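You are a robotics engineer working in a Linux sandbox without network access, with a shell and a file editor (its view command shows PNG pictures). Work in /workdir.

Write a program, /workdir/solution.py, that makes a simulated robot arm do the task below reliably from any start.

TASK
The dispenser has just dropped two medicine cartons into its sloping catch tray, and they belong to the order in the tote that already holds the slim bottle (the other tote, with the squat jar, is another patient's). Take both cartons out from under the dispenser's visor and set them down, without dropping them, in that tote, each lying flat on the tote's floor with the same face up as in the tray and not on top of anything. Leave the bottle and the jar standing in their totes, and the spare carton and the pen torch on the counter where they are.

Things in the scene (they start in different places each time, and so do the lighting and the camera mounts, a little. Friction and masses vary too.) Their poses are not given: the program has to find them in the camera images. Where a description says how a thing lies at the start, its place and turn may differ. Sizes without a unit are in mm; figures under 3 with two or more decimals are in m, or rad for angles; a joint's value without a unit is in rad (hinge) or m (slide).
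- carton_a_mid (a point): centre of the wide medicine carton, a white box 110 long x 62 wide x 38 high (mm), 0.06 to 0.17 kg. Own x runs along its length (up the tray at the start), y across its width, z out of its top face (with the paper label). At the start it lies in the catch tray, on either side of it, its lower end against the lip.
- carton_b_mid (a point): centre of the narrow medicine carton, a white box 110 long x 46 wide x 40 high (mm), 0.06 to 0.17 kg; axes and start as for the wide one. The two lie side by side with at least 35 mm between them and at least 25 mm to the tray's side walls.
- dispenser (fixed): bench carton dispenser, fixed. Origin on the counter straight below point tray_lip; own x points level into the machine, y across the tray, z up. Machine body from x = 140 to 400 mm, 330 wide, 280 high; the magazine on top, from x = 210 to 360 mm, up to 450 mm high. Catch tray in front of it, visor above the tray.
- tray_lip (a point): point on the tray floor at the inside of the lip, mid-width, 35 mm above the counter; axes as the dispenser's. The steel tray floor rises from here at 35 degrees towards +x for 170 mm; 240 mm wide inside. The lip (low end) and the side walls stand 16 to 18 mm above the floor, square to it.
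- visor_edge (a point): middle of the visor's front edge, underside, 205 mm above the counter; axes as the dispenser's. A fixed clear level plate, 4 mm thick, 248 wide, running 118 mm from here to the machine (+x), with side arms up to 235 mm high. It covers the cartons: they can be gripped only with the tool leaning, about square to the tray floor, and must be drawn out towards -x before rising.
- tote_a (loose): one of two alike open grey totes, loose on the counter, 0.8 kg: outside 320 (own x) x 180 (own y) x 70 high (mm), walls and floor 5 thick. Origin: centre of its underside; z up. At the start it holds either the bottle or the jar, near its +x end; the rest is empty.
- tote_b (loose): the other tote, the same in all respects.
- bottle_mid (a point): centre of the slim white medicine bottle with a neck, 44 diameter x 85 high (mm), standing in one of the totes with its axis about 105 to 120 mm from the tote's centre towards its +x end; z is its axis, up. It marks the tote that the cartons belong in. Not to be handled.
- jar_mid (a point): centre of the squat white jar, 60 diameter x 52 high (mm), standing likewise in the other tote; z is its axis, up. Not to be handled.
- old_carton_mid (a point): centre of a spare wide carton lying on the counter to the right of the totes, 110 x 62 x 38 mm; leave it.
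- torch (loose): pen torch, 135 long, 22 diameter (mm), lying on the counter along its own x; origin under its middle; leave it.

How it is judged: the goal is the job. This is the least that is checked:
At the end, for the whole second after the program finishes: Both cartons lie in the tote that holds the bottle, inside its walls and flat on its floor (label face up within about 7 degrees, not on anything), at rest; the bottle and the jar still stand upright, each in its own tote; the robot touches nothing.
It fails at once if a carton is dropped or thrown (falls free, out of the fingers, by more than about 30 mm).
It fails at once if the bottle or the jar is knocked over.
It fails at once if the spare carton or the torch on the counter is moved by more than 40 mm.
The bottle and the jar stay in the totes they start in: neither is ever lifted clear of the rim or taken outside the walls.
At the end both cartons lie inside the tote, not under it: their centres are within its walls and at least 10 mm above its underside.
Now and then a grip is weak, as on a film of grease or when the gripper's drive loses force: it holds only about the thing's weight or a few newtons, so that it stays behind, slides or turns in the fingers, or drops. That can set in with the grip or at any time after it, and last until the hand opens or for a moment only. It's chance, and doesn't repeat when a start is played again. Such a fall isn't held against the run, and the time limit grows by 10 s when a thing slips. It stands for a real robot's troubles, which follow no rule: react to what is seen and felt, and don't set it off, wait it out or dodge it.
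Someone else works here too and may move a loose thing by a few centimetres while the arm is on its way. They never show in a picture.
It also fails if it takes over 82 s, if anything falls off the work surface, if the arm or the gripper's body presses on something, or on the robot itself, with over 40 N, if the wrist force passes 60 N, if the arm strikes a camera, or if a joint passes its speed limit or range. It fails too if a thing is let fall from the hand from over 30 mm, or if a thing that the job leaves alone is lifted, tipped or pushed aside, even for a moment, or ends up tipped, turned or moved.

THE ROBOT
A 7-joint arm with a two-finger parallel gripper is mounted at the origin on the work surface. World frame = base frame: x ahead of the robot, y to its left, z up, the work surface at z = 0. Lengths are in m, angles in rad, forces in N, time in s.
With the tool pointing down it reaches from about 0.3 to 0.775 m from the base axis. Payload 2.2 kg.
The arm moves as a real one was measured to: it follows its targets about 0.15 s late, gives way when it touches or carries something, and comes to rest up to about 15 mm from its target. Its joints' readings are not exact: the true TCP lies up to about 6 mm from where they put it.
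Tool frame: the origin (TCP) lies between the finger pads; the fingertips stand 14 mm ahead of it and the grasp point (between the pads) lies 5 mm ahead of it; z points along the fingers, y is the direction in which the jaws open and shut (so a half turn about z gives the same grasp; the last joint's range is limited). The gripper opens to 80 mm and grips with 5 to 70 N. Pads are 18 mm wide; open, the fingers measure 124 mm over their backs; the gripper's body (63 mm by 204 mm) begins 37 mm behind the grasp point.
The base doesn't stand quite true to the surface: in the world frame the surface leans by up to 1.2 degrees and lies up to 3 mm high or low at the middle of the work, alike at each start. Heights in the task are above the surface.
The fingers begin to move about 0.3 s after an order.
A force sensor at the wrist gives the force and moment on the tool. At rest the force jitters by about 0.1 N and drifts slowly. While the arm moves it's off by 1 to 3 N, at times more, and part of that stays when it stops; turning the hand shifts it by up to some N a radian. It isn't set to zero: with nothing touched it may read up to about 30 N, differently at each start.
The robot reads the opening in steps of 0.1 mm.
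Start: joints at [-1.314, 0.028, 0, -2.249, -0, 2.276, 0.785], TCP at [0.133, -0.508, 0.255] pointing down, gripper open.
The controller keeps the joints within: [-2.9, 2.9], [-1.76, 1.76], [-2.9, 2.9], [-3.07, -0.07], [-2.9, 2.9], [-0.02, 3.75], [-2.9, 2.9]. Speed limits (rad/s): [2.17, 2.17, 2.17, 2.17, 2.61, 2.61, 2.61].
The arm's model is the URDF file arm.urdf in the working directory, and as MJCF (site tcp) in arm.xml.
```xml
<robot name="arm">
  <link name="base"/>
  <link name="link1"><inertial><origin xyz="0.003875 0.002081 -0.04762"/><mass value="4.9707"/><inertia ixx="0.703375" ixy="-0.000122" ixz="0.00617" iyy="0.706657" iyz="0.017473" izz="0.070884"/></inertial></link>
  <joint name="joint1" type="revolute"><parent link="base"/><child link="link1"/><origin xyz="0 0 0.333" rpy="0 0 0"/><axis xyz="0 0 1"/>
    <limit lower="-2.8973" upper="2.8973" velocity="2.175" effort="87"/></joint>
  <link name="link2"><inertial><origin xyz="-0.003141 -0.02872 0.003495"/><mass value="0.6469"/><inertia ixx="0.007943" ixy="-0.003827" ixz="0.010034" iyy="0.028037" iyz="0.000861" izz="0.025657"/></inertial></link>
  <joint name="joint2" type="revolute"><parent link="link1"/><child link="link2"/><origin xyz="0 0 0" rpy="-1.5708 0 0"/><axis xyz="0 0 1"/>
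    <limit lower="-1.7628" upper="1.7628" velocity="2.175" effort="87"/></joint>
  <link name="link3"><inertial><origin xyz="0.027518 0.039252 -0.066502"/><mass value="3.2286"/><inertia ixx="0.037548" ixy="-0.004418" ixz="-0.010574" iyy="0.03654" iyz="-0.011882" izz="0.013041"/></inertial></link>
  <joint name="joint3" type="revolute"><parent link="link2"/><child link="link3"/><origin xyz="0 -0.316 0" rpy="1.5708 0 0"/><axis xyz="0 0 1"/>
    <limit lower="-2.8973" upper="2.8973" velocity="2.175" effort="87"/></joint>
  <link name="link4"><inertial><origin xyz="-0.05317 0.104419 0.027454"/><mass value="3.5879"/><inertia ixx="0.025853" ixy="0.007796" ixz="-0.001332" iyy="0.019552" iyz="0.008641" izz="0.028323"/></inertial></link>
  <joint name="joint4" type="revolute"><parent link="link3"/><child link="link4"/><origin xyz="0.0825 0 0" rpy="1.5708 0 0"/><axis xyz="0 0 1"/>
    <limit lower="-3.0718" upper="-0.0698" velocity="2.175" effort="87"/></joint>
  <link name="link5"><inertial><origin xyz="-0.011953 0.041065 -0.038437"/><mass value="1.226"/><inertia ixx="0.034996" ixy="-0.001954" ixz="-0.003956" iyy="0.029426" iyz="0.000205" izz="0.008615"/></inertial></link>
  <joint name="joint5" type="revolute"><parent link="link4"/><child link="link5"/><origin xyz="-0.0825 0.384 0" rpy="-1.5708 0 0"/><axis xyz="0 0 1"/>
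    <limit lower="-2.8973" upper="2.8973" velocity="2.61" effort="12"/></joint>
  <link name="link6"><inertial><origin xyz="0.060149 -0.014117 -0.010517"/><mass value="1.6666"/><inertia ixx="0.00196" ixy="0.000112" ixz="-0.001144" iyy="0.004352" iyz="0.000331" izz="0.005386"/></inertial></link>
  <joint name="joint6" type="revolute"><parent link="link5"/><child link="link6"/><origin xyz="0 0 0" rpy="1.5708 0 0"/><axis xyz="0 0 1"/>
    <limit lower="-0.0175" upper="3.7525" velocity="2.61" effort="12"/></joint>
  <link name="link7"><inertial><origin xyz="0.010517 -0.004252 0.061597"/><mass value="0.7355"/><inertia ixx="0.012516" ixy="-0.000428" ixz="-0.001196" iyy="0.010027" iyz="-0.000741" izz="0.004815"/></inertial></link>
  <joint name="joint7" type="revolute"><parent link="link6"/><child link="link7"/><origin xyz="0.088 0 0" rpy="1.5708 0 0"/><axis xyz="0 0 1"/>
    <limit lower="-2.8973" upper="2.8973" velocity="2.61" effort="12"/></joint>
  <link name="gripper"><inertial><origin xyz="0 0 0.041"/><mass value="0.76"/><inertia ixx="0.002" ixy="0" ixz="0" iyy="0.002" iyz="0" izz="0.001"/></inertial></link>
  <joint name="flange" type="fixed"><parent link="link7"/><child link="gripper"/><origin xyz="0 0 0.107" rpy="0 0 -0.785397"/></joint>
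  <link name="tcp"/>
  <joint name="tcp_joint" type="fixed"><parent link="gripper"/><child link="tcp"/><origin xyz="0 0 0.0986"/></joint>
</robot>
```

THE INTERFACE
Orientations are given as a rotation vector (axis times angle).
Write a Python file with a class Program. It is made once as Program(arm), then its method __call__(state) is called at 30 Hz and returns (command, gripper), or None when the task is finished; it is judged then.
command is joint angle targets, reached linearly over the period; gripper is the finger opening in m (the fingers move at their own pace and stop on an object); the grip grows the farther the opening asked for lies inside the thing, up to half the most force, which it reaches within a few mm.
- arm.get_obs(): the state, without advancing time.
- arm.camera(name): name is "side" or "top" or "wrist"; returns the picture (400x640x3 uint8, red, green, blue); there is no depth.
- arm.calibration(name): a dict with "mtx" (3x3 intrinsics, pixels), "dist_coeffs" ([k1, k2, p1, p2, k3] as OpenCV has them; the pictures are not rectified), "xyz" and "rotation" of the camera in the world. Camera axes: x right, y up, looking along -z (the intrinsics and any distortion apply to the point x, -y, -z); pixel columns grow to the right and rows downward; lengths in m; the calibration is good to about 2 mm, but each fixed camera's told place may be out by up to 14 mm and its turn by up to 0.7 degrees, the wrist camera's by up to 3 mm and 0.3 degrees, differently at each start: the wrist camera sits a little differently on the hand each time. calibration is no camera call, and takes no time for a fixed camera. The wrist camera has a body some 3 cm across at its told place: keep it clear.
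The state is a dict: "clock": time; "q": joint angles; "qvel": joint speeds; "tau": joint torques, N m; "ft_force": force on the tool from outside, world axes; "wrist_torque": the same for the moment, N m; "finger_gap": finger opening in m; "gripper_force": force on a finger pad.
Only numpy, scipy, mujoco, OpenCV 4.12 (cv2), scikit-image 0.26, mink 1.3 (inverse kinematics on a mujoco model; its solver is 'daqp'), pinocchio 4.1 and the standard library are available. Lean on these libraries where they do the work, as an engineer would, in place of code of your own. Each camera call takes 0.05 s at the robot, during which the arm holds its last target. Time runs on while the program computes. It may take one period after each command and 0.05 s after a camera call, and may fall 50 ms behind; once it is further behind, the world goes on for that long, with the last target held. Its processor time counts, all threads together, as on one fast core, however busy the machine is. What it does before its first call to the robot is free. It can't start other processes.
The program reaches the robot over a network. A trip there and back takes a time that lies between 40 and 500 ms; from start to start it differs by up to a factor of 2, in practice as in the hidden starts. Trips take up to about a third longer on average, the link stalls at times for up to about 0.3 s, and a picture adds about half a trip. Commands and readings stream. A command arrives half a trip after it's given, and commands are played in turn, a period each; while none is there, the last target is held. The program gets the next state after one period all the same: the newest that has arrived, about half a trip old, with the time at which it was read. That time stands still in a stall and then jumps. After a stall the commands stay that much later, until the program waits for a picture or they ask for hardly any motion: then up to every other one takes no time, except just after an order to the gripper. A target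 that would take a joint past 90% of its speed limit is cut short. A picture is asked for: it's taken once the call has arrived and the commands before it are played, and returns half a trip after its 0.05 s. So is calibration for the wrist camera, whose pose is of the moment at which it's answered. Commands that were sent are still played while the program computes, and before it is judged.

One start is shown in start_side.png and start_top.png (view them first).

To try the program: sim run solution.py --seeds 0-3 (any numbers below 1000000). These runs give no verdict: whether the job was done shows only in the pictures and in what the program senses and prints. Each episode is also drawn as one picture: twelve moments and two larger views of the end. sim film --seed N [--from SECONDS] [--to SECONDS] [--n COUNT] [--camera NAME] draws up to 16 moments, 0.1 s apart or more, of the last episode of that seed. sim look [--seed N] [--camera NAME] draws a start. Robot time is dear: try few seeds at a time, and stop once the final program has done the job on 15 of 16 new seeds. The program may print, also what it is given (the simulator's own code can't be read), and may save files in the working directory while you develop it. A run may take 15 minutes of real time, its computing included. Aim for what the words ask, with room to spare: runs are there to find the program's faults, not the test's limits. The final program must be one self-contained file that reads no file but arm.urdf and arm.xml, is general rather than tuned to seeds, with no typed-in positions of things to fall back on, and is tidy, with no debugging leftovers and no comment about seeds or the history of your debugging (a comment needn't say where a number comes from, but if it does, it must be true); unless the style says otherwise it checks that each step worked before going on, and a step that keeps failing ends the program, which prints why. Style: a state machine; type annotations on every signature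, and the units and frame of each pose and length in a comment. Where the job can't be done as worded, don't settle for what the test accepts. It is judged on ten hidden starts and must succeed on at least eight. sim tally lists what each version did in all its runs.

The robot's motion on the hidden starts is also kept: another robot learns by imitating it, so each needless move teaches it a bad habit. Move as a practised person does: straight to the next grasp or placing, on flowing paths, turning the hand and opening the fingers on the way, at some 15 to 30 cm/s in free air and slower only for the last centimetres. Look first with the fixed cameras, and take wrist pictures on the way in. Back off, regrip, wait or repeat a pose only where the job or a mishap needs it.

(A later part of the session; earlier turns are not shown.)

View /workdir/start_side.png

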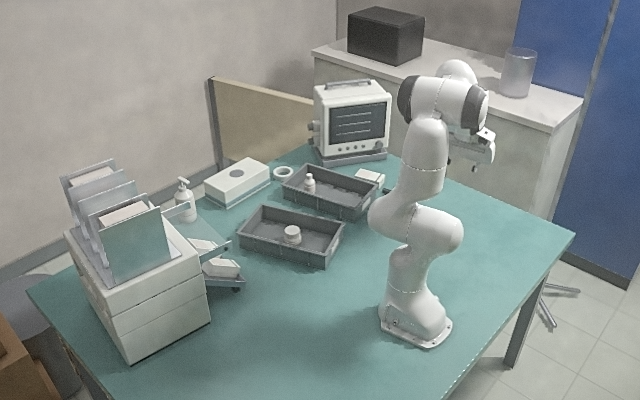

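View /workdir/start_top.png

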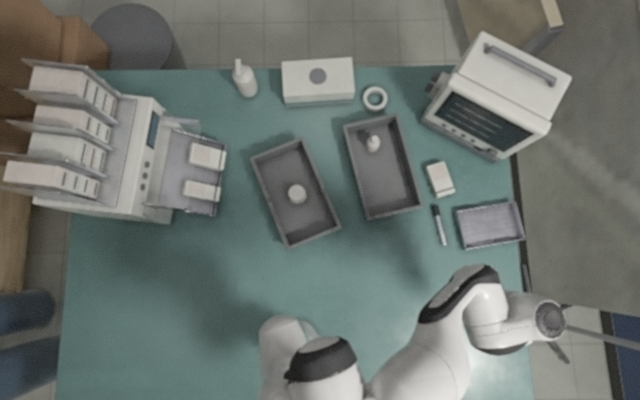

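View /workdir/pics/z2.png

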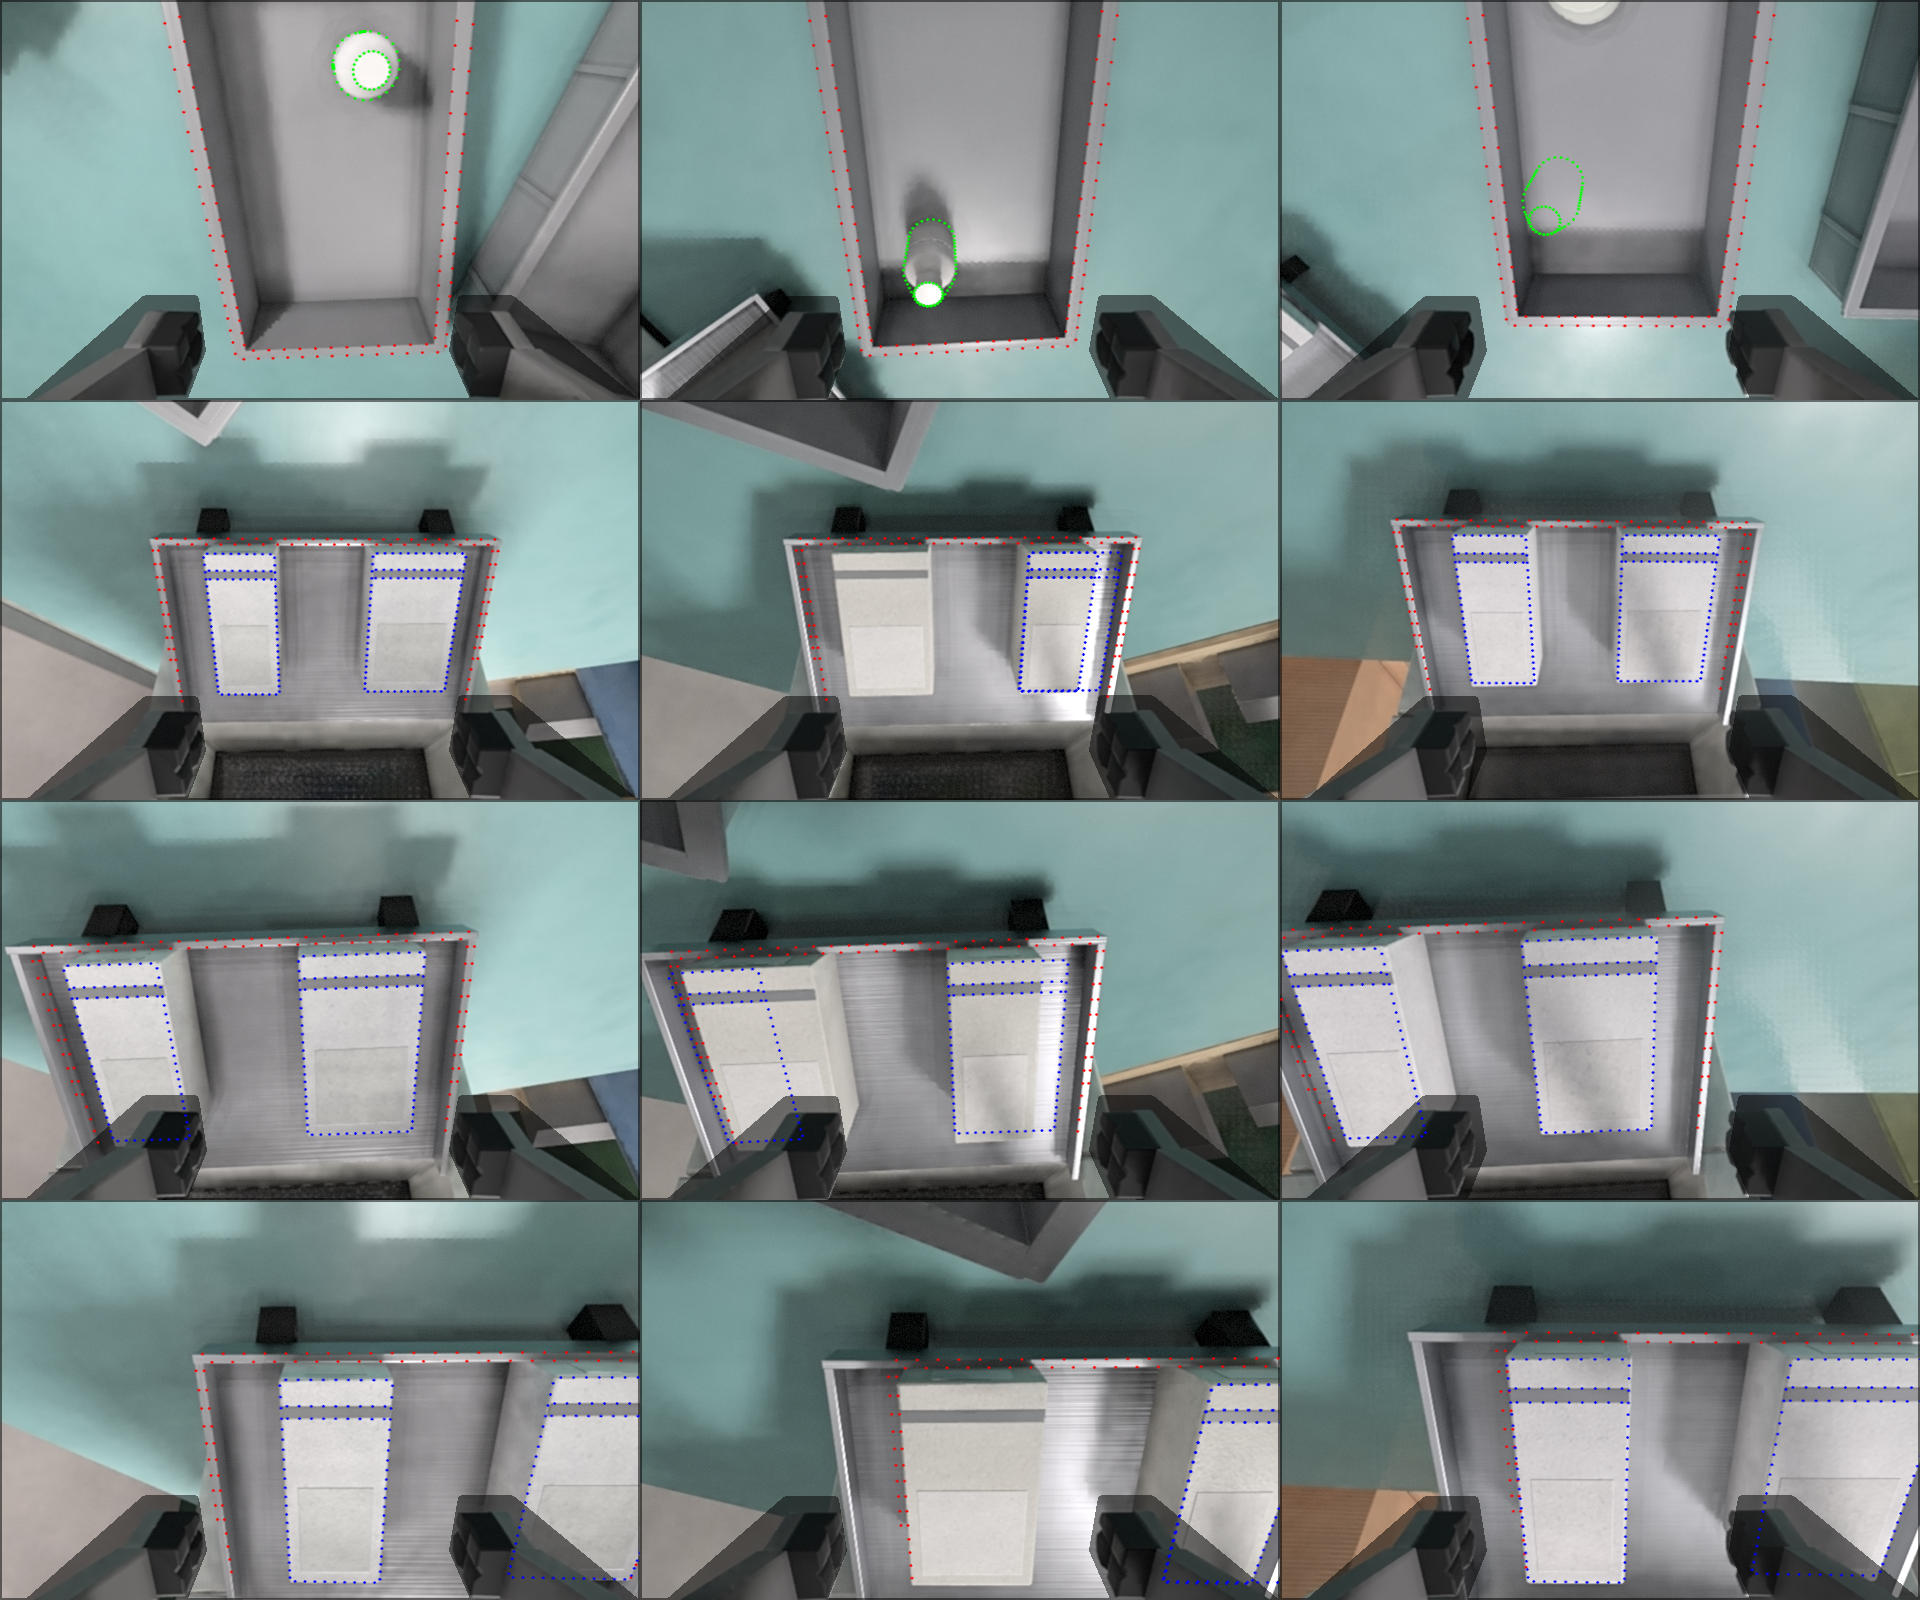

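```bash
cd /workdir; cat > src/d_motion.py <<'E'
# ---------------------------------------------------------------------------------------------
# Moving the arm
# ---------------------------------------------------------------------------------------------

PERIOD = 1 / 30  # s
FREE_SPEED, NEAR_SPEED, TOUCH_SPEED = 0.28, 0.12, 0.035  # m/s of the TCP
JOINT_SPEEDS = np.array([0.9, 0.9, 0.9, 0.9, 1.4, 1.2, 1.4])  # rad/s
BLEND = np.hanning(19)[1:-1] / np.hanning(19).sum()  # rounds a path's corners over about 0.6 s

# What to add to the joint readings to get the true angles (rad).
JOINT_OFFSETS = np.zeros(7)

# The arm's controller acts as springs and dampers in the joints and at the TCP (SI units).
JOINT_STIFFNESS, JOINT_DAMPING = np.diag([40, 30, 50, 25, 35, 25, 10]), np.diag([4, 6, 5, 5, 3, 2, 1])
TCP_STIFFNESS, TCP_DAMPING = np.diag([750, 750, 750, 15, 15, 15]), np.diag([37, 37, 37, 2, 2, 2])
JOINT_FRICTION = np.array([0.75, 0.85, 0.6, 0.9, 0.75, 0.9, 0.45])  # N m


class Waypoint(NamedTuple):
    tool: Array  # pose of the TCP
    speed: float  # m/s on the way to it
    posture: Array | None = None  # joint angles (rad) near which to reach it; by default the last


class Unreachable(Exception):
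    pass


class Kinematics:
    def __init__(self) -> None:
        self.model = mujoco.MjModel.from_xml_path("arm.xml")
        self.arm = mink.Configuration(self.model)
        self.task = mink.FrameTask("tcp", "site", position_cost=1.0, orientation_cost=0.3)
        self.limits = [mink.ConfigurationLimit(self.model, min_distance_from_limits=0.12)]

    def tool(self, q: Array) -> Array:
        self.arm.update(q)
        return self.arm.get_transform_frame_to_world("tcp", "site").as_matrix()

    def jacobian(self, q: Array) -> Array:
        """In the tool's frame."""
        self.arm.update(q)
        return self.arm.get_frame_jacobian("tcp", "site")

    def solve(self, tool: Array, near: Array) -> Array:
        self.arm.update(near)
        self.task.set_target(mink.SE3.from_matrix(tool))
        for _ in range(40):
            if np.abs(self.task.compute_error(self.arm)).max() < 1e-4:
                return self.arm.q.copy()
            step = mink.solve_ik(self.arm, [self.task], 1.0, "daqp", damping=1e-5, limits=self.limits)
            self.arm.integrate_inplace(step / max(1.0, np.abs(step).max() / 0.3), 1.0)
        raise Unreachable(f"the arm can't put its tool at {tool[:3, 3].round(3)} m")

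    def leg(self, start: Array, goal: Waypoint) -> Array:
        """Joint angles, one row per period, that take the TCP to a waypoint at an even speed. It
        moves evenly in height, bearing and distance from the base axis, and turns on the way."""
        end = self.solve(goal.tool, start if goal.posture is None else goal.posture)
        ends = np.array([self.tool(start)[:3, 3], goal.tool[:3, 3]])
        polar = np.c_[np.hypot(ends[:, 0], ends[:, 1]), np.arctan2(ends[:, 1], ends[:, 0]), ends[:, 2]]
        length = np.linalg.norm((polar[1] - polar[0]) * (1, polar[:, 0].mean(), 1))
        shares = np.linspace(0, 1, 2 + int(max(length / 0.04, np.abs(end - start).max() / 0.25)))
        knots = [start]
        for share in shares[1:-1]:
            near = start + share * (end - start)
            radius, bearing, z = polar[0] + share * (polar[1] - polar[0])
            tool = self.tool(near)
            tool[:3, 3] = radius * np.cos(bearing), radius * np.sin(bearing), z
            knots.append(self.solve(tool, near))
        knots = np.array([*knots, end])
        fastest = (np.abs(np.diff(knots, axis=0)) / JOINT_SPEEDS).max() * (len(shares) - 1)
        ticks = np.linspace(0, 1, 1 + max(1, round(max(length / goal.speed, fastest) / PERIOD)))[1:]
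        return np.stack([np.interp(ticks, shares, column) for column in knots.T], 1)

    def path(self, start: Array, waypoints: Sequence[Waypoint]) -> Array:
        """One flowing motion from rest to rest past the waypoints."""
        half = len(BLEND) // 2
        rows = [np.tile(start, (half, 1))]
        for waypoint in waypoints:
            rows.append(self.leg(rows[-1][-1], waypoint))
        rows.append(np.tile(rows[-1][-1], (half - 1, 1)))
        return convolve1d(np.vstack(rows), BLEND, axis=0, mode="nearest")


class Servo:
    """Turns wanted joint angles into targets that make up for the arm's friction, drag and sag."""

    def __init__(self, kinematics: Kinematics, q: Array) -> None:
        self.kinematics = kinematics
        self.wanted = deque([q, q], maxlen=10)  # the newest last; the arm is somewhere along these
        self.sliding = np.zeros(7)  # -1 to 1: the way each joint last moved
        self.sag = np.zeros(7)  # N m

    def stop_at(self, q: Array) -> None:
        self.wanted.extend([q] * 10)
        self.sliding[:] = 0

    def target(self, wanted: Array, actual: Array) -> Array:
        step = wanted - self.wanted[-1]
        self.wanted.append(wanted)
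        jacobian = self.kinematics.jacobian(wanted)
        stiffness = JOINT_STIFFNESS + jacobian.T @ TCP_STIFFNESS @ jacobian
        damping = JOINT_DAMPING + jacobian.T @ TCP_DAMPING @ jacobian
        self.sliding += (np.sign(step) - self.sliding) * (1 - np.exp(-np.abs(step) / 0.002))
        # Only straying from the recent path counts as an error; being late along it does not.
        trail = np.array(self.wanted)
        fine = (trail[:-1, None] + np.linspace(0, 1, 9)[:, None] * np.diff(trail, axis=0)[:, None]).reshape(-1, 7)
        errors = fine - actual
        error = errors[((errors @ stiffness) * errors).sum(1).argmin()]
        self.sag = np.clip(self.sag + 2.5 * PERIOD * stiffness @ error, -4 * JOINT_FRICTION, 4 * JOINT_FRICTION)
        torque = JOINT_FRICTION * self.sliding + 0.7 * damping @ step / PERIOD + self.sag
        return wanted + np.linalg.solve(stiffness, torque)


E
cat > dev/calib.py <<'E'
import sys; sys.path.insert(0,'/workdir/dev');sys.path.insert(0,'/workdir')
from common import *
from solution import *
import time
def mkview(im,cal): return View(im,cal,pose(cal['xyz'],cal['rotation'])@np.diag([1,-1,-1,1]))
class Program:
    def __init__(s,arm): s.arm=arm;s.g=s.run();s.log=[];s.pics=[];s.k=Kinematics();s.op=.08
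    def __call__(s,st):
        s.st=st;q=next(s.g,None)
        if q is None:
            pickle.dump((s.log,s.pics),open('/workdir/data/calib_%d.pkl'%time.time_ns(),'wb'));return None
        c=s.sv.target(q,st['q']);s.log.append((st,q,c));return c,s.op
    def pic(s,c):
        im=s.arm.camera(c);st=s.arm.get_obs();cal=s.arm.calibration(c);s.pics.append((c,im,cal,st,len(s.log)));return im,cal
    def go(s,*w,wait=10):
        P=s.k.path(s.sv.wanted[-1],w)
        yield from P
        for i in range(wait):yield P[-1]
    def run(s):
        s.sv=Servo(s.k,s.st['q']);v=mkview(*s.pic('top'));s.pic('wrist');c=counter_map(v);T=find_totes(v,c)
        for t in T:c[under_tote(t.pose,.005)]=1
        D=find_dispenser(v,c).pose;down=pose(rotvec=(np.pi,0,0))
        T=sorted([t.pose for t in T],key=lambda t:t[1,3])
        for t,views in zip(T,[[(0,0,.3,-.3,0,0),(.06,.08,.22,1.1,0,0),(-.02,-.06,.22,-1.3,0,0)],[(-.06,-.08,.24,-1.4,0,0),(.1,0,.25,0,0,0),(-.1,0,.25,0,0,.45),(0,.04,.3,1.2,0,0),(0,-.1,.26,-.5,.4,0)]]):
          for dx,dy,z,yaw,rx,ry in views:
            yield from s.go(Waypoint(level_pose(t[0,3]+dx,t[1,3]+dy,yaw,z)@down@pose(rotvec=(rx,ry,0)),.28));s.pic('wrist')
        G=pose(rotvec=(0,np.pi,0))
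        yield from s.go(Waypoint(D@TRAY@pose((.02,0,.19))@G,.28,np.array([.5,.3,.1,-2.3,1.4,2.8,1.9])));s.pic('wrist')
        for y in(.05,-.05):
            yield from s.go(Waypoint(D@TRAY@pose((.035,y,.14))@G,.2));s.pic('wrist')
        yield from s.go(Waypoint(D@TRAY@pose((.02,0,.19))@G,.2),wait=0)
        s.op=0.
        P=lambda z:level_pose(.36,-.08,-1.2,z)@down
        yield from s.go(Waypoint(P(.2),.28,np.array([-.2,0,0,-2.4,0,2.4,1.8])));s.pic('wrist');s.pic('top')
        yield from s.go(Waypoint(P(.04),.15),Waypoint(P(.008),.035),wait=15)
        yield from s.go(Waypoint(P(.1),.15))
E
python3 -c "import sys;sys.path.insert(0,'dev');import lib"; sim run dev/calib.py --seeds 1-2
```

```text
seed 1: stopped at 28.27 s: the force at the wrist passed 60 N (28.27 s, 0.16 s of it while the program computed)
  peaks (forces smoothed over 0.04 s; joint_speed as a share of its limit): {'wrist_N': 60.34, 'joint_speed': 0.55}
seed 2: stopped at 28.06 s: the force at the wrist passed 60 N (28.06 s, 0.15 s of it while the program computed)
  peaks (forces smoothed over 0.04 s; joint_speed as a share of its limit): {'wrist_N': 60.69, 'joint_speed': 0.55}
seed 1 drawn, picture: /workdir/pics/film_18_1.png
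seed 2 drawn, picture: /workdir/pics/film_18_2.png
2 run
```

View /workdir/pics/film_18_1.png

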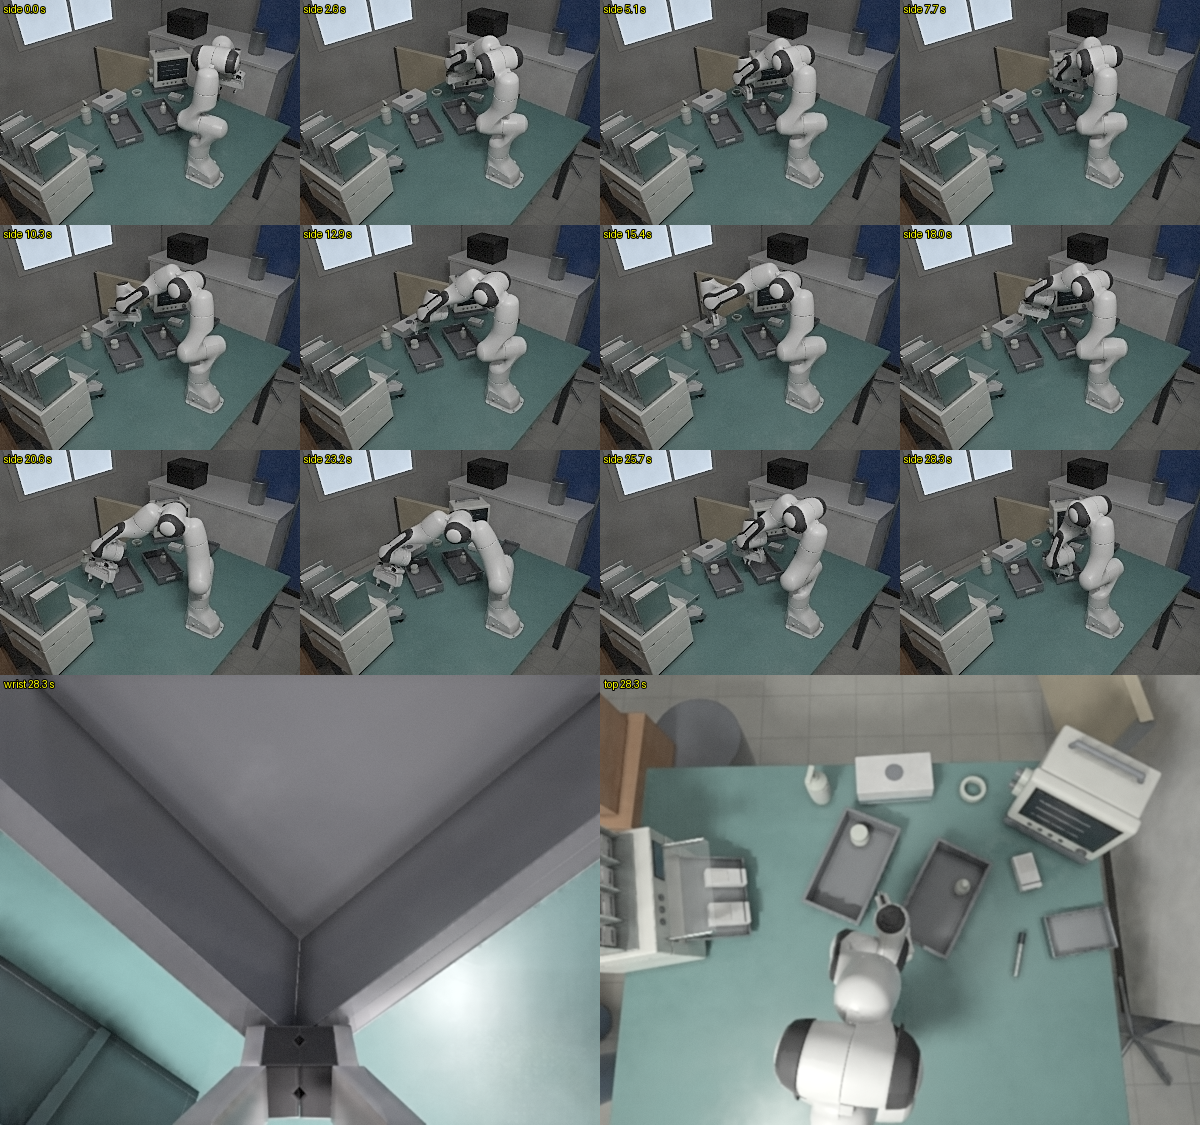

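```bash
cd /workdir; python3 - <<'E'
s=open('dev/calib.py').read()
i=s.index("        for y in(.05,-.05):")
s=s[:i]+'''        w=mkview(*s.pics[-1][1:3]);D=find_tray(w,D).pose
        for y in(.055,-.055):
            yield from s.go(Waypoint(D@TRAY@pose((.035,y,.14))@G,.2));s.pic('wrist')
            s.op=0.
            yield from s.go(Waypoint(D@TRAY@pose((.055,y,.08))@G,.1),wait=20);f0=s.st['ft_force'];s.pics.append(('touch0',None,None,s.st,len(s.log)))
            for q in s.go(Waypoint(D@TRAY@pose((.055,y,.04))@G,.02)):
                if np.linalg.norm(s.st['ft_force']-f0)>6:break
                yield q
            s.pics.append(('touch1',None,None,s.st,len(s.log)));s.sv.stop_at(s.st['q']);s.op=.08
        yield from s.go(Waypoint(D@TRAY@pose((.02,0,.19))@G,.2));s.pic('wrist')
'''
open('dev/calib.py','w').write(s)
E
sim run dev/calib.py --seeds 0-2
cat > dev/t_trk.py <<'E'
from lib import *
K=Kinematics()
for f in sorted(glob.glob('data/calib_*.pkl')):
    log,pics=pickle.load(open(f,'rb'));print(f)
    Tw=np.array([K.tool(l[1]) for l in log]);Ta=np.array([K.tool(l[0]['q']) for l in log])
    dev=np.array([np.linalg.norm((Tw[max(0,i-12):i+1,:3,3][:-1,None]+np.linspace(0,1,10)[:,None]*np.diff(Tw[max(0,i-12):i+1,:3,3],axis=0)[:,None])-Ta[i,:3,3],axis=-1).min() for i in range(1,len(log))])*1000
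    print('path dev',np.percentile(dev,[50,90,99,100]))
    for c,im,cal,st,n in pics[2:]:
        if c=='wrist':print(p6(inv(Tw[n-1])@Ta[n-10]),p6(inv(Tw[n-1])@Ta[n-6]),p6(inv(Tw[n-1])@K.tool(st['q'])),abs(log[n-6][0]['qvel']).max().round(3),abs(st['qvel']).max().round(3))
        if c=='touch1':
            for i in range(n-14,n+6):print('    ',p6(inv(Tw[n-1])@Ta[i])[:3],(Ta[i,:3,:3].T@(log[i][0]['ft_force']-log[n-30][0]['ft_force'])).round(1))
E
python3 dev/t_trk.py | head -120
```

```text
seed 0: stopped at 12.87 s: the program stopped with an error, or used up its computing time (12.87 s, 0.17 s of it while the program computed)
  peaks (forces smoothed over 0.04 s; joint_speed as a share of its limit): {'wrist_N': 1.71, 'joint_speed': 0.54}
  printed:
    Traceback (most recent call last):
      File "/workdir/dev/calib.py", line 9, in __call__
        s.st=st;q=next(s.g,None)
                  ~~~~^^^^^^^^^^
      File "/workdir/dev/calib.py", line 26, in run
        yield from s.go(Waypoint(level_pose(t[0,3]+dx,t[1,3]+dy,yaw,z)@down@pose(rotvec=(rx,ry,0)),.28));s.pic('wrist')
        ^^^^^^^^^^^^^^^^^^^^^^^^^^^^^^^^^^^^^^^^^^^^^^^^^^^^^^^^^^^^^^^^^^^^^^^^^^^^^^^^^^^^^^^^^^^^^^^^
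      File "/workdir/dev/calib.py", line 16, in go
        P=s.k.path(s.sv.wanted[-1],w)
      File "/workdir/solution.py", line 576, in path
        rows.append(self.leg(rows[-1][-1], waypoint))
                    ~~~~~~~~^^^^^^^^^^^^^^^^^^^^^^^^
      File "/workdir/solution.py", line 554, in leg
        end = self.solve(goal.tool, start if goal.posture is None else goal.posture)
      File "/workdir/solution.py", line 549, in solve
        raise Unreachable(f"the arm can't put its tool at {tool[:3, 3].round(3)} m")
    solution.Unreachable: the arm can't put its tool at [0.33  0.074 0.25 ] m
seed 1: ran (33.32 s, 0.14 s of it while the program computed)
  peaks (forces smoothed over 0.04 s; joint_speed as a share of its limit): {'wrist_N': 11.89, 'joint_speed': 0.55}
seed 2: ran (34.72 s, 0.14 s of it while the program computed)
  peaks (forces smoothed over 0.04 s; joint_speed as a share of its limit): {'wrist_N': 15.76, 'joint_speed': 0.55}
seed 0 drawn, picture: /workdir/pics/film_21_0.png
seed 1 drawn, picture: /workdir/pics/film_21_1.png
seed 2 drawn, picture: /workdir/pics/film_21_2.png
3 run
data/calib_1799226538247313531.pkl
path dev [ 2.8223  6.2748 10.5353 16.9573]
[-0.9  1.5 -0.6  0.5  0.1 -0.2] [-1.6 -2.7 -1.6 -0.3  0.1 -0.3] [-2.3 -0.4 -1.  -0.4  0.  -0.2] 0.057 0.01
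[-1.1  2.1  0.7  2.3  0.3  0.4] [ 0.6  2.7  2.  -0.1  0.3  0.2] [ 0.5  3.4  1.3 -0.6  0.2  0.1] 0.096 0.002
[-0.2 -1.7  1.  -1.7 -0.3 -0.2] [-0.4 -0.3  0.1  0.2 -0.2 -0.2] [-1.9 -0.8 -0.6  0.4 -0.   0. ] 0.075 0.015
[-2.2 -0.4 -1.6 -0.1  0.1 -0.2] [-5.5 -0.9 -2.5  0.2  0.1 -0.2] [-1.3 -0.  -2.5  0.7  0.1 -0.2] 0.017 0.019
[-2.   1.7  3.8  3.2 -0.1  0.4] [ 2.5  0.5  4.   1.2 -0.1  0.4] [ 2.6 -0.2  2.2  0.2 -0.1  0.2] 0.087 0.027
[-3.7 -3.4 -4.1 -0.5  0.2 -0.4] [-6.3  1.4 -7.  -0.2  0.7 -1.6] [-5.3  5.5 -4.8  0.6  0.5 -1.5] 0.069 0.09
[ 6.2  0.2  1.1 -0.6  0.4  0.6] [ 6.1  4.   1.6 -2.  -0.2  0.8] [ 5.3  4.5  0.9 -2.1 -0.4  0.6] 0.071 0.027
[-4.4  0.  -2.1 -1.5 -0.  -0.8] [-3.1  0.8 -2.1  1.7  0.2 -0.1] [-2.8  0.4 -0.7  2.2  0.3  0.1] 0.125 0.021
[-1.2  2.6  1.6 -0.1  0.1 -0.2] [-3.2  3.4  4.5  0.8  0.3  0. ] [2.2 0.5 0.8 1.4 0.4 0.5] 0.048 0.003
[-0.3  1.7 -1.1 -0.6  0.1  0.2] [-0.4  4.1  0.5 -0.7  0.1  0.1] [ 0.7  3.  -1.1 -0.5  0.1  0.4] 0.012 0.031
     [  1.5   3.8 -15.6] [ 0.8  0.1 -0. ]
     [  1.7   4.  -15.1] [ 0.8  0.6 -0.4]
     [  1.9   4.1 -14.6] [ 0.7  0.6 -0.3]
     [  2.1   4.2 -14.1] [ 0.9  0.6 -0. ]
     [  2.1   4.2 -13.6] [ 0.5  0.4 -0.2]
     [  2.1   4.1 -13. ] [ 0.3  0.3 -0.1]
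     [  2.1   3.9 -12.5] [ 0.4  0.1 -0.3]
     [  1.9   3.6 -11.9] [ 1.  -0.1 -0.3]
     [  1.8   3.4 -11.3] [ 0.7  0.4 -0.2]
     [  1.6   3.  -10.7] [ 0.6  0.4 -0.2]
     [  1.5   2.7 -10. ] [ 0.6  0.6 -0.7]
     [ 1.3  2.3 -9.3] [ 0.9  0.1 -0.3]
     [ 1.2  1.9 -8.5] [ 0.7  0.1 -0.4]
     [ 1.   1.6 -7.8] [ 1.3  0.2 -0.1]
     [ 1.   1.1 -7.3] [  0.7   2.9 -10.4]
     [ 0.8  0.5 -7.5] [ 1.4  0.2 -1.8]
     [ 0.8  0.1 -7.4] [ 1.3  2.1 -7.6]
     [ 0.8 -0.2 -7.3] [ 1.3  1.3 -6. ]
     [ 0.8 -0.5 -7.3] [ 0.9  1.8 -7.6]
     [ 0.7 -0.6 -7.3] [ 1.2  1.6 -6.8]
[ 0.3 -2.  -1.3  0.1 -0.3 -0.2] [ 1.3 -4.9 -2.1  0.1 -0.1 -0.2] [ 0.4 -3.8 -0.1 -0.  -0.  -0.4] 0.02 0.017
     [  1.2   3.5 -14.9] [ 0.4 -0.1 -0.2]
     [  1.1   3.6 -14.3] [ 0.2  0.1 -0.1]
     [  1.    3.8 -13.7] [-0.   0.3 -0.3]
     [  0.9   3.9 -13.1] [ 0.2  0.7 -0.4]
     [  0.8   3.9 -12.5] [ 0.2  0.8 -0.2]
     [  0.7   4.  -11.9] [ 0.3  0.4 -0.4]
     [  0.5   4.  -11.2] [-0.1 -0.  -0.7]
     [  0.4   4.  -10.6] [ 0.2 -0.1 -0.4]
     [  0.3   3.9 -10. ] [ 0.7  2.2 -5.8]
     [  0.3   3.7 -10. ] [ 1.4 -0.  -2.8]
     [  0.1   3.4 -10. ] [ 1.1  0.6 -2.9]
     [ 0.1  3.2 -9.9] [ 1.1  1.3 -4.4]
     [ 0.1  3.  -9.9] [ 1.3  1.8 -6. ]
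     [ 0.1  2.9 -9.9] [ 1.4  1.9 -5.8]
     [ 0.   2.7 -9.8] [ 1.5  2.1 -6.6]
     [-0.1  2.6 -9.8] [ 1.5  2.4 -7.2]
     [-0.1  2.4 -9.8] [ 1.5  2.6 -7.6]
     [-0.2  2.2 -9.8] [ 1.6  2.3 -8.4]
     [-0.2  2.  -9.8] [ 1.6  2.7 -9.1]
     [-0.2  1.8 -9.7] [  1.6   2.7 -10.1]
[-2.2 -4.4  6.7 -0.1 -0.2 -0.5] [ 1.4  8.3 -8.2  0.2 -0.3 -0.2] [ 2.4 14.9 -8.3  0.2 -0.2 -0.5] 0.24 0.02
data/calib_1799226540709132222.pkl
path dev [ 2.8271  6.7409 19.6842 25.067 ]
[-0.1 -0.5  0.1 -0.  -0.  -0.2] [ 1.6 -3.6 -0.3 -0.5 -0.  -0.2] [ 1.1  0.4  0.1 -0.4 -0.1 -0.1] 0.034 0.01
[-3.3  0.5 -0.2  2.7  0.3  0. ] [-1.5  2.4  1.1  0.5  0.4 -0.1] [-0.9  4.  -1.1  0.1  0.4 -0.4] 0.081 0.012
[-0.9 -1.3  0.3 -1.9 -0.1 -0.1] [-0.8 -0.5 -0.3 -0.1 -0.1 -0. ] [-1.7 -1.2 -0.3  0.1 -0.   0. ] 0.078 0.013
[-0.4  4.5 -2.8 -0.1  0.5  0.1] [-4.1  8.3 -4.3  0.2  0.7  0.2] [-4.   6.7 -0.9  0.3  0.5  0.3] 0.027 0.072
[ 1.9 -1.8  1.8  0.9 -0.1  0.3] [ 5.8 -3.   1.8 -1.6  0.   0.3] [ 5.4 -1.9  1.8 -2.  -0.1  0.1] 0.119 0.02
[-3.1 -4.1 -3.3 -0.7  0.1 -0.1] [-6.7  0.5 -7.8 -0.6  0.8 -1.4] [-5.8  3.8 -5.1  0.2  0.6 -1.3] 0.087 0.127
[7.1 1.  2.7 0.1 1.2 1. ] [ 6.8  3.8  2.1 -1.8  0.4  1.2] [ 2.6  4.8  0.1 -1.9 -0.2  0.9] 0.078 0.068
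[ -7.8 -10.8   0.1 -10.1  -0.9  -2.5] [-1.2  2.1  4.5  1.1 -0.1  0.1] [ 1.8 -1.5  1.8  1.4  0.3  0.3] 0.181 0.009
[  6.6  -5.  -10.6  -3.8  -0.4  -0. ] [-4.4  4.6  3.1  0.2  0.   0.1] [-2.4  1.1  3.9  2.2  0.2  0.7] 0.384 0.016
[ 0.1 -0.2  1.5 -0.6 -0.1 -0.5] [ 0.1  1.6  2.7 -0.8  0.1 -0.3] [ 1.6 -0.8  1.4 -0.4  0.1  0.1] 0.041 0.018
     [  0.1  -0.1 -16.2] [0.3 0.5 0.4]
     [  0.1  -0.1 -16.2] [0.3 0.5 0.4]
     [ -0.   -0.4 -13.1] [ 0.1 -0.   0.9]
     [ -0.   -0.5 -12.4] [ 0.1 -0.2  0.4]
     [ -0.   -0.6 -11.8] [0.4 0.1 0.7]
     [  0.   -0.7 -11.3] [0.3 0.4 1. ]
     [  0.   -0.8 -10.8] [0.9 0.2 0.5]
     [  0.   -0.8 -10.6] [0.5 0.5 0.3]
     [ -0.   -0.9 -10.2] [0.2 0.2 0.3]
     [-0.  -1.  -9.8] [0.2 0.4 0.2]
     [-0.1 -1.  -9.2] [ 0.2  0.8 -0.3]
     [-0.1 -0.9 -8.7] [ 0.1  0.5 -0.5]
     [-0.2 -0.8 -8.1] [ 0.2  0.5 -0.3]
     [-0.1 -0.7 -7.4] [ 0.1  0.2 -0.3]
     [-0.1 -0.7 -7. ] [ -0.3   5.4 -16.4]
     [-0.2 -1.1 -7.1] [ 0.4  0.6 -2.9]
     [-0.2 -1.1 -7. ] [ 0.2  1.8 -6. ]
     [-0.2 -1.1 -7. ] [ 0.9  1.8 -5.7]
     [-0.2 -1.1 -7. ] [ 0.8  2.  -6.4]
     [-0.2 -1.  -7. ] [ 0.9  2.  -7.2]
[-2.4  4.1  4.8  0.  -0.6 -0.4] [ 0.5 -3.9 -3.8  0.1 -0.3 -0.6] [-1.  -2.7 -3.4 -0.  -0.1 -0.9] 0.121 0.027
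     [  2.2   3.6 -19.7] [ 0.4  0.6 -0.2]
     [  0.5   1.5 -15.2] [0.4 0.2 0.1]
     [  0.3   1.2 -14.5] [ 0.4  0.1 -0.1]
     [  0.3   0.9 -14. ] [ 0.3  0.4 -0.2]
     [  0.3   0.8 -13.8] [ 0.5  0.2 -0.2]
     [  0.3   0.7 -13.6] [ 0.5  0.  -0.1]
     [  0.2   0.5 -13.4] [0.3 0.1 0.1]
     [  0.2   0.5 -13.3] [0.4 0.1 0.2]
     [ -0.1   0.3 -13. ] [ 0.4 -0.  -0.2]
     [ -0.3   0.2 -12.7] [0.2 0.1 0. ]
     [ -0.6   0.1 -12.1] [ 0.6  0.3 -0.3]
     [ -0.8  -0.  -11.5] [ 0.4 -0.  -0.2]
     [ -1.   -0.1 -10.7] [ 0.4 -0.1 -0.2]
     [-1.2 -0.2 -9.8] [0.4 0.  0.2]
     [-1.4 -0.3 -9.3] [  1.6   2.9 -12.1]
     [-1.4 -0.8 -9.5] [ 0.7 -0.3 -1.2]
     [-1.5 -1.  -9.3] [  1.2   3.1 -10.9]
     [-1.5 -1.2 -9.3] [ 1.2  1.6 -6. ]
     [-1.5 -1.2 -9.3] [ 1.3  2.4 -9.1]
     [-1.5 -1.2 -9.3] [ 1.5  2.1 -8.4]
[ -5.7 -15.9  24.3   0.2  -0.3  -0.4] [ 4.4 -0.3 -0.5  0.2 -0.3 -0.9] [ 10.2  12.6 -17.   -0.4  -0.3  -2.8] 0.555 0.022
```

```bash
cd /workdir; cat > dev/plant.py <<'E'
from common import *
import mujoco
from scipy.optimize import least_squares
class Plant:
    def __init__(s,p,q):
        s.m=mujoco.MjModel.from_xml_path('/workdir/arm.xml');s.d=mujoco.MjData(s.m);s.m.opt.timestep=1/240;s.m.opt.gravity[:]=0;s.m.opt.integrator=3
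        s.p=p;s.d.qpos[:]=q;s.m.dof_frictionloss[:]=0;s.m.dof_damping[:]=abs(p[9:16]);s.J=np.zeros((6,7));s.f=q.copy();s.z=np.zeros(7);s.load=0
        s.Kx=np.repeat(p[7:9],3);s.Dx=np.repeat(p[16:18],3)
    def step(s,c):
        p=s.p;d=s.d;mujoco.mj_step1(s.m,d);J=s.J;mujoco.mj_jacSite(s.m,d,J[:3],J[3:],0)
        s.f+=(c-s.f)*(1-np.exp(-1/240/abs(p[33])));e=s.f-d.qpos
        v=d.qvel;s.z+=(np.sign(v)-s.z)*(1-np.exp(-abs(v)/240/abs(p[34])))
        d.qfrc_applied[:]=p[:7]*e+J.T@(s.Kx*(J@e)-s.Dx*(J@v))-p[18:25]*s.z-p[25:32]-J[2]*s.load;mujoco.mj_step2(s.m,d)
P0=np.r_[40,30,50,25,35,25,10,750,15,4,6,5,5,3,2,1,37,2.,.75,.85,.6,.9,.75,.9,.45,np.zeros(7),.07,.02,.0005]
SC=np.r_[P0[:25]*.4,np.full(7,.5),.05,.02,.0004]
def segs():
    out=[]
    for f in sorted(glob.glob('/workdir/data/calib_*.pkl'))[:2]+sorted(glob.glob('/workdir/data/scout_*.pkl'))[:2]:
        log,pics=pickle.load(open(f,'rb'));t=np.array([l[0]['clock'] for l in log]);Q=np.array([l[0]['q'] for l in log]);C=np.array([l[-1] for l in log])
        bad=np.flatnonzero((np.diff(t)>.07)|(np.diff(t)==0));n=min(len(t),620 if 'calib' in f else 340);e=[-1,*bad[bad<n],n-1]
        for a,b in zip(e[:-1],e[1:]):
            if b-a>35 and abs(log[a+1][0]['qvel']).max()<.03: out.append((t[a+1:b+1],Q[a+1:b+1],C[a+1:b+1],C[max(a,0)]))
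    return out
def replay(p,t,Q,C,c0):
    pl=Plant(p,Q[0]);pl.f=c0.copy();t0=np.mean(t-np.arange(len(t))/30);tt=t[0]+np.arange(int((t[-1]-t[0])*240)+2)/240
    J=np.zeros((6,7));mujoco.mj_forward(pl.m,pl.d);mujoco.mj_jacSite(pl.m,pl.d,J[:3],J[3:],0);e=c0-Q[0];pl.z=np.clip((p[:7]*e+J.T@(pl.Kx*(J@e))-p[25:32])/p[18:25],-1,1)
    tc=t0+p[32]+np.arange(len(t)+1)/30;CC=np.stack([np.interp(tt,tc,c) for c in np.vstack([c0,C]).T],1);o=[]
    for c in CC:o.append(pl.d.qpos.copy());pl.step(c)
    return np.stack([np.interp(t,tt,c) for c in np.array(o).T],1)
def res(x): return np.r_[np.concatenate([(replay(P0+x*SC,*s)-s[1])[::3].ravel() for s in S])*1000,x*3]
if __name__=='__main__':
    from multiprocessing import Pool
    S=segs();print(len(S),sum(len(s[0]) for s in S));pool=Pool(4)
    def jac(x):
        r=pool.map(res,[x]+[x+.03*e for e in np.eye(len(x))]);return ((np.array(r[1:])-r[0])/.03).T
    print(res(0*P0).std())
    r=least_squares(res,0*P0,jac,loss='soft_l1',f_scale=2,max_nfev=12);p=P0+r.x*SC;print(p[:9],p[9:18],p[18:25],p[25:32],p[32:],r.fun.std(),np.median(abs(r.fun)),sep='\n');np.save('data/plant.npy',p)
E
OMP_NUM_THREADS=1 timeout 900 python3 dev/plant.py
```

```text
22 1487
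17.899286868998207
[ 37.1387  39.5495  46.8217  27.0708  53.6376  31.0523   9.7757 599.674   16.3891]
[ 4.2156  6.668   4.4675  4.6323  4.4182  1.9618  0.8753 24.0877  2.0523]
[0.7789 1.0914 0.6912 0.8491 1.2159 1.1692 0.5225]
[-0.2361 -1.0821 -0.0522  0.6359  0.2746 -0.0071  0.0635]
[0.1328 0.0202 0.0002]
2.26613667589152
1.1504363891432778
```

```bash
cd /workdir; cat > dev/tune.py <<'E'
from lib import *
from plant import Plant,P0
import solution as so
p=np.load('data/plant.npy');K=Kinematics()
class Sv:
    def __init__(s,k,q,h):
        s.k=k;s.w=deque([q]*12,maxlen=12);s.sl=np.zeros(7);s.sag=np.zeros(7);s.h=h;s.M=np.zeros((7,7))
    def target(s,w,a):
        h=s.h;st=w-s.w[-1];acc=(st-(s.w[-1]-s.w[-2]))*900;s.w.append(w);J=s.k.jacobian(w)
        S=np.diag([38,36,48,26,45,29,10])+J.T@np.diag([640]*3+[16]*3)@J;D=np.diag([4,6.5,4.5,4.5,4,2,.9])+J.T@np.diag([26]*3+[2]*3)@J
        s.sl+=(np.sign(st)-s.sl)*(1-np.exp(-abs(st)/h['dahl']))
        tr=np.array(s.w)[h['lo']:h['hi']];fine=(tr[:-1,None]+np.linspace(0,1,9)[:,None]*np.diff(tr,axis=0)[:,None]).reshape(-1,7);E=fine-a;e=E[((E@S)*E).sum(1).argmin()]
        sp=abs(s.w[-1]-s.w[-7]).max()*5;g=h['g']/(1+(sp/h['v0'])**2)
        s.sag=np.clip(s.sag+g/30*S@e,-2,2)
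        mujoco.mj_makeM(s.k.model,s.k.arm.data);Ma=np.zeros(7);mujoco.mj_mulM(s.k.model,s.k.arm.data,Ma,acc)
        return w+np.linalg.solve(S,h['f']*np.array([.78,1.,.67,.85,1.05,1.1,.5])*s.sl+h['d']*D@st*30+h['m']*Ma+s.sag+h['o']*np.array([-.2,-1.1,0,.65,.2,0,0]))+h['p']*e/(1+(sp/h['v0'])**2)
G=pose(rotvec=(0,np.pi,0));down=pose(rotvec=(np.pi,0,0))
def moves(D,x,y,a):
    q=np.array([-1.314,.028,0,-2.249,0,2.276,.785]);T=lambda *v:D@TRAY@pose(v)@G;L=lambda z,dy=0:level_pose(x,y+dy,a,z)@down
    out=[]
    for w in [[Waypoint(T(.025,0,.18),.28,np.array([.5,.3,.1,-2.3,1.4,2.8,1.9]))],[Waypoint(T(.055,.06,.085),.15),Waypoint(T(.055,.06,.039),.07)],
      [Waypoint(T(.055,.06,.067),.1),Waypoint(T(.01,.06,.18),.25),Waypoint(L(.2,.1),.28,np.array([0,.2,0,-2.2,0,2.4,.785-a]))],[Waypoint(L(.155),.2),Waypoint(L(.06),.12),Waypoint(L(.044),.035)]]:
        out.append(K.path(q,w));q=out[-1][-1]
    return out
M=[moves(level_pose(.48,.39,1.7),.55,.06,-.3),moves(level_pose(.45,.25,.75),.45,-.25,-1.2),moves(level_pose(.55,.25,1.2),.66,-.2,.4)]
def run(h,show=False):
    R_=[]
    for k,mv in enumerate(M):
        pp=p.copy() if k!=1 else (p+np.r_[P0[:25],p[25:]])/2;pp[18:25]*=[1,.95,1.15][k];pl=Plant(pp,mv[0][0]);sv=Sv(K,mv[0][0],h);n=[32,24,40][k];buf=deque([mv[0][0]]*n);last=mv[0][0];r=[]
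        for j,P in enumerate(mv):
            pl.load=1.4*(j>=2);Q=[]
            for w in [*P,*[P[-1]]*8]:
                c=sv.target(w,pl.d.qpos.copy());buf.extend(last+(c-last)*(i+1)/8 for i in range(8));last=c
                for i in range(8):pl.step(buf.popleft())
                Q.append(pl.d.qpos.copy())
            e=p6(inv(K.tool(P[-1]))@K.tool(Q[-1]));lat=max(np.hypot(*p6(inv(K.tool(P[-1]))@K.tool(q))[:2]) for q in Q[-(22,34)[j==3]:]) if j%2 else 0
            r+=[np.linalg.norm(e[:3]),np.linalg.norm(e[3:]),lat if j%2 else 1000*np.linalg.norm((K.jacobian(Q[-1])@pl.d.qvel)[:3])]
            for i in range(48):buf.append(last);pl.step(buf.popleft())
        R_.append(r)
    if show:print(np.array(R_).round(1))
    return np.sqrt((np.array(R_)**2).mean(0))
h0=dict(dahl=.002,lo=0,hi=12,g=2.5,v0=100,f=1,d=.7,m=0,o=0,p=0)
if __name__=='__main__':
  print([[len(x) for x in m] for m in M])
  b=dict(dahl=.001,lo=4,hi=10,g=1.5,v0=.3,f=1,d=1,m=1,o=1,p=0)
  for u in [h0,{},dict(g=0),dict(g=.8),dict(g=2.5),dict(m=0),dict(m=0,d=0,lo=0),dict(m=0,d=.5,lo=0),dict(m=.5,d=.8),dict(v0=.1),dict(v0=1),dict(f=.8),dict(dahl=.0003),dict(dahl=.003),dict(p=.3),dict(o=0)]:
    print(run({**b,**u}).round(1),u if len(u)<5 else 'old')
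E
OMP_NUM_THREADS=1 python3 dev/tune.py
```

```text
[[126, 58, 61, 69], [107, 58, 97, 69], [109, 58, 83, 69]]
[ 2.1  0.8 24.9  2.1  0.1  2.4  4.5  0.8 10.   2.4  0.1  3.7] old
[1.1 0.1 4.4 0.5 0.1 0.6 1.2 0.3 5.1 0.7 0.  0.6] {}
[0.9 0.2 4.5 0.5 0.2 0.5 2.  0.4 4.7 1.8 0.2 1. ] {'g': 0}
[1.  0.1 4.4 0.5 0.1 0.6 1.6 0.3 4.9 0.7 0.1 0.7] {'g': 0.8}
[1.2 0.1 4.4 0.5 0.1 0.6 1.  0.2 5.2 0.7 0.  0.5] {'g': 2.5}
[ 2.5  0.7 25.   2.6  0.2  2.3  3.1  0.4  6.6  1.   0.1  2.2] {'m': 0}
[ 1.7  0.7 28.3  2.3  0.2  2.3  2.3  0.5 17.1  1.6  0.1  3.8] {'m': 0, 'd': 0, 'lo': 0}
[ 2.2  0.6 25.6  2.2  0.2  2.1  2.3  0.3 11.9  1.2  0.   3.1] {'m': 0, 'd': 0.5, 'lo': 0}
[ 1.7  0.3 10.8  1.2  0.1  1.2  1.6  0.2  4.6  0.7  0.1  1.1] {'m': 0.5, 'd': 0.8}
[0.9 0.2 4.4 0.4 0.2 0.5 1.6 0.3 5.1 0.6 0.1 0.7] {'v0': 0.1}
[1.2 0.2 4.4 0.5 0.1 0.7 1.2 0.3 4.6 0.6 0.  0.5] {'v0': 1}
[1.7 0.1 4.3 0.6 0.1 0.8 1.6 0.3 5.2 0.7 0.1 0.5] {'f': 0.8}
[1.1 0.1 4.4 0.4 0.1 0.6 1.2 0.3 5.2 0.6 0.  0.5] {'dahl': 0.0003}
[1.1 0.1 4.6 0.7 0.1 0.7 1.2 0.3 5.1 0.7 0.  0.8] {'dahl': 0.003}
[1.1 0.1 4.4 0.4 0.1 0.7 1.1 0.3 5.  0.6 0.  0.6] {'p': 0.3}
[1.3 0.1 4.4 0.5 0.1 0.5 1.2 0.3 5.2 0.6 0.  0.5] {'o': 0}
```

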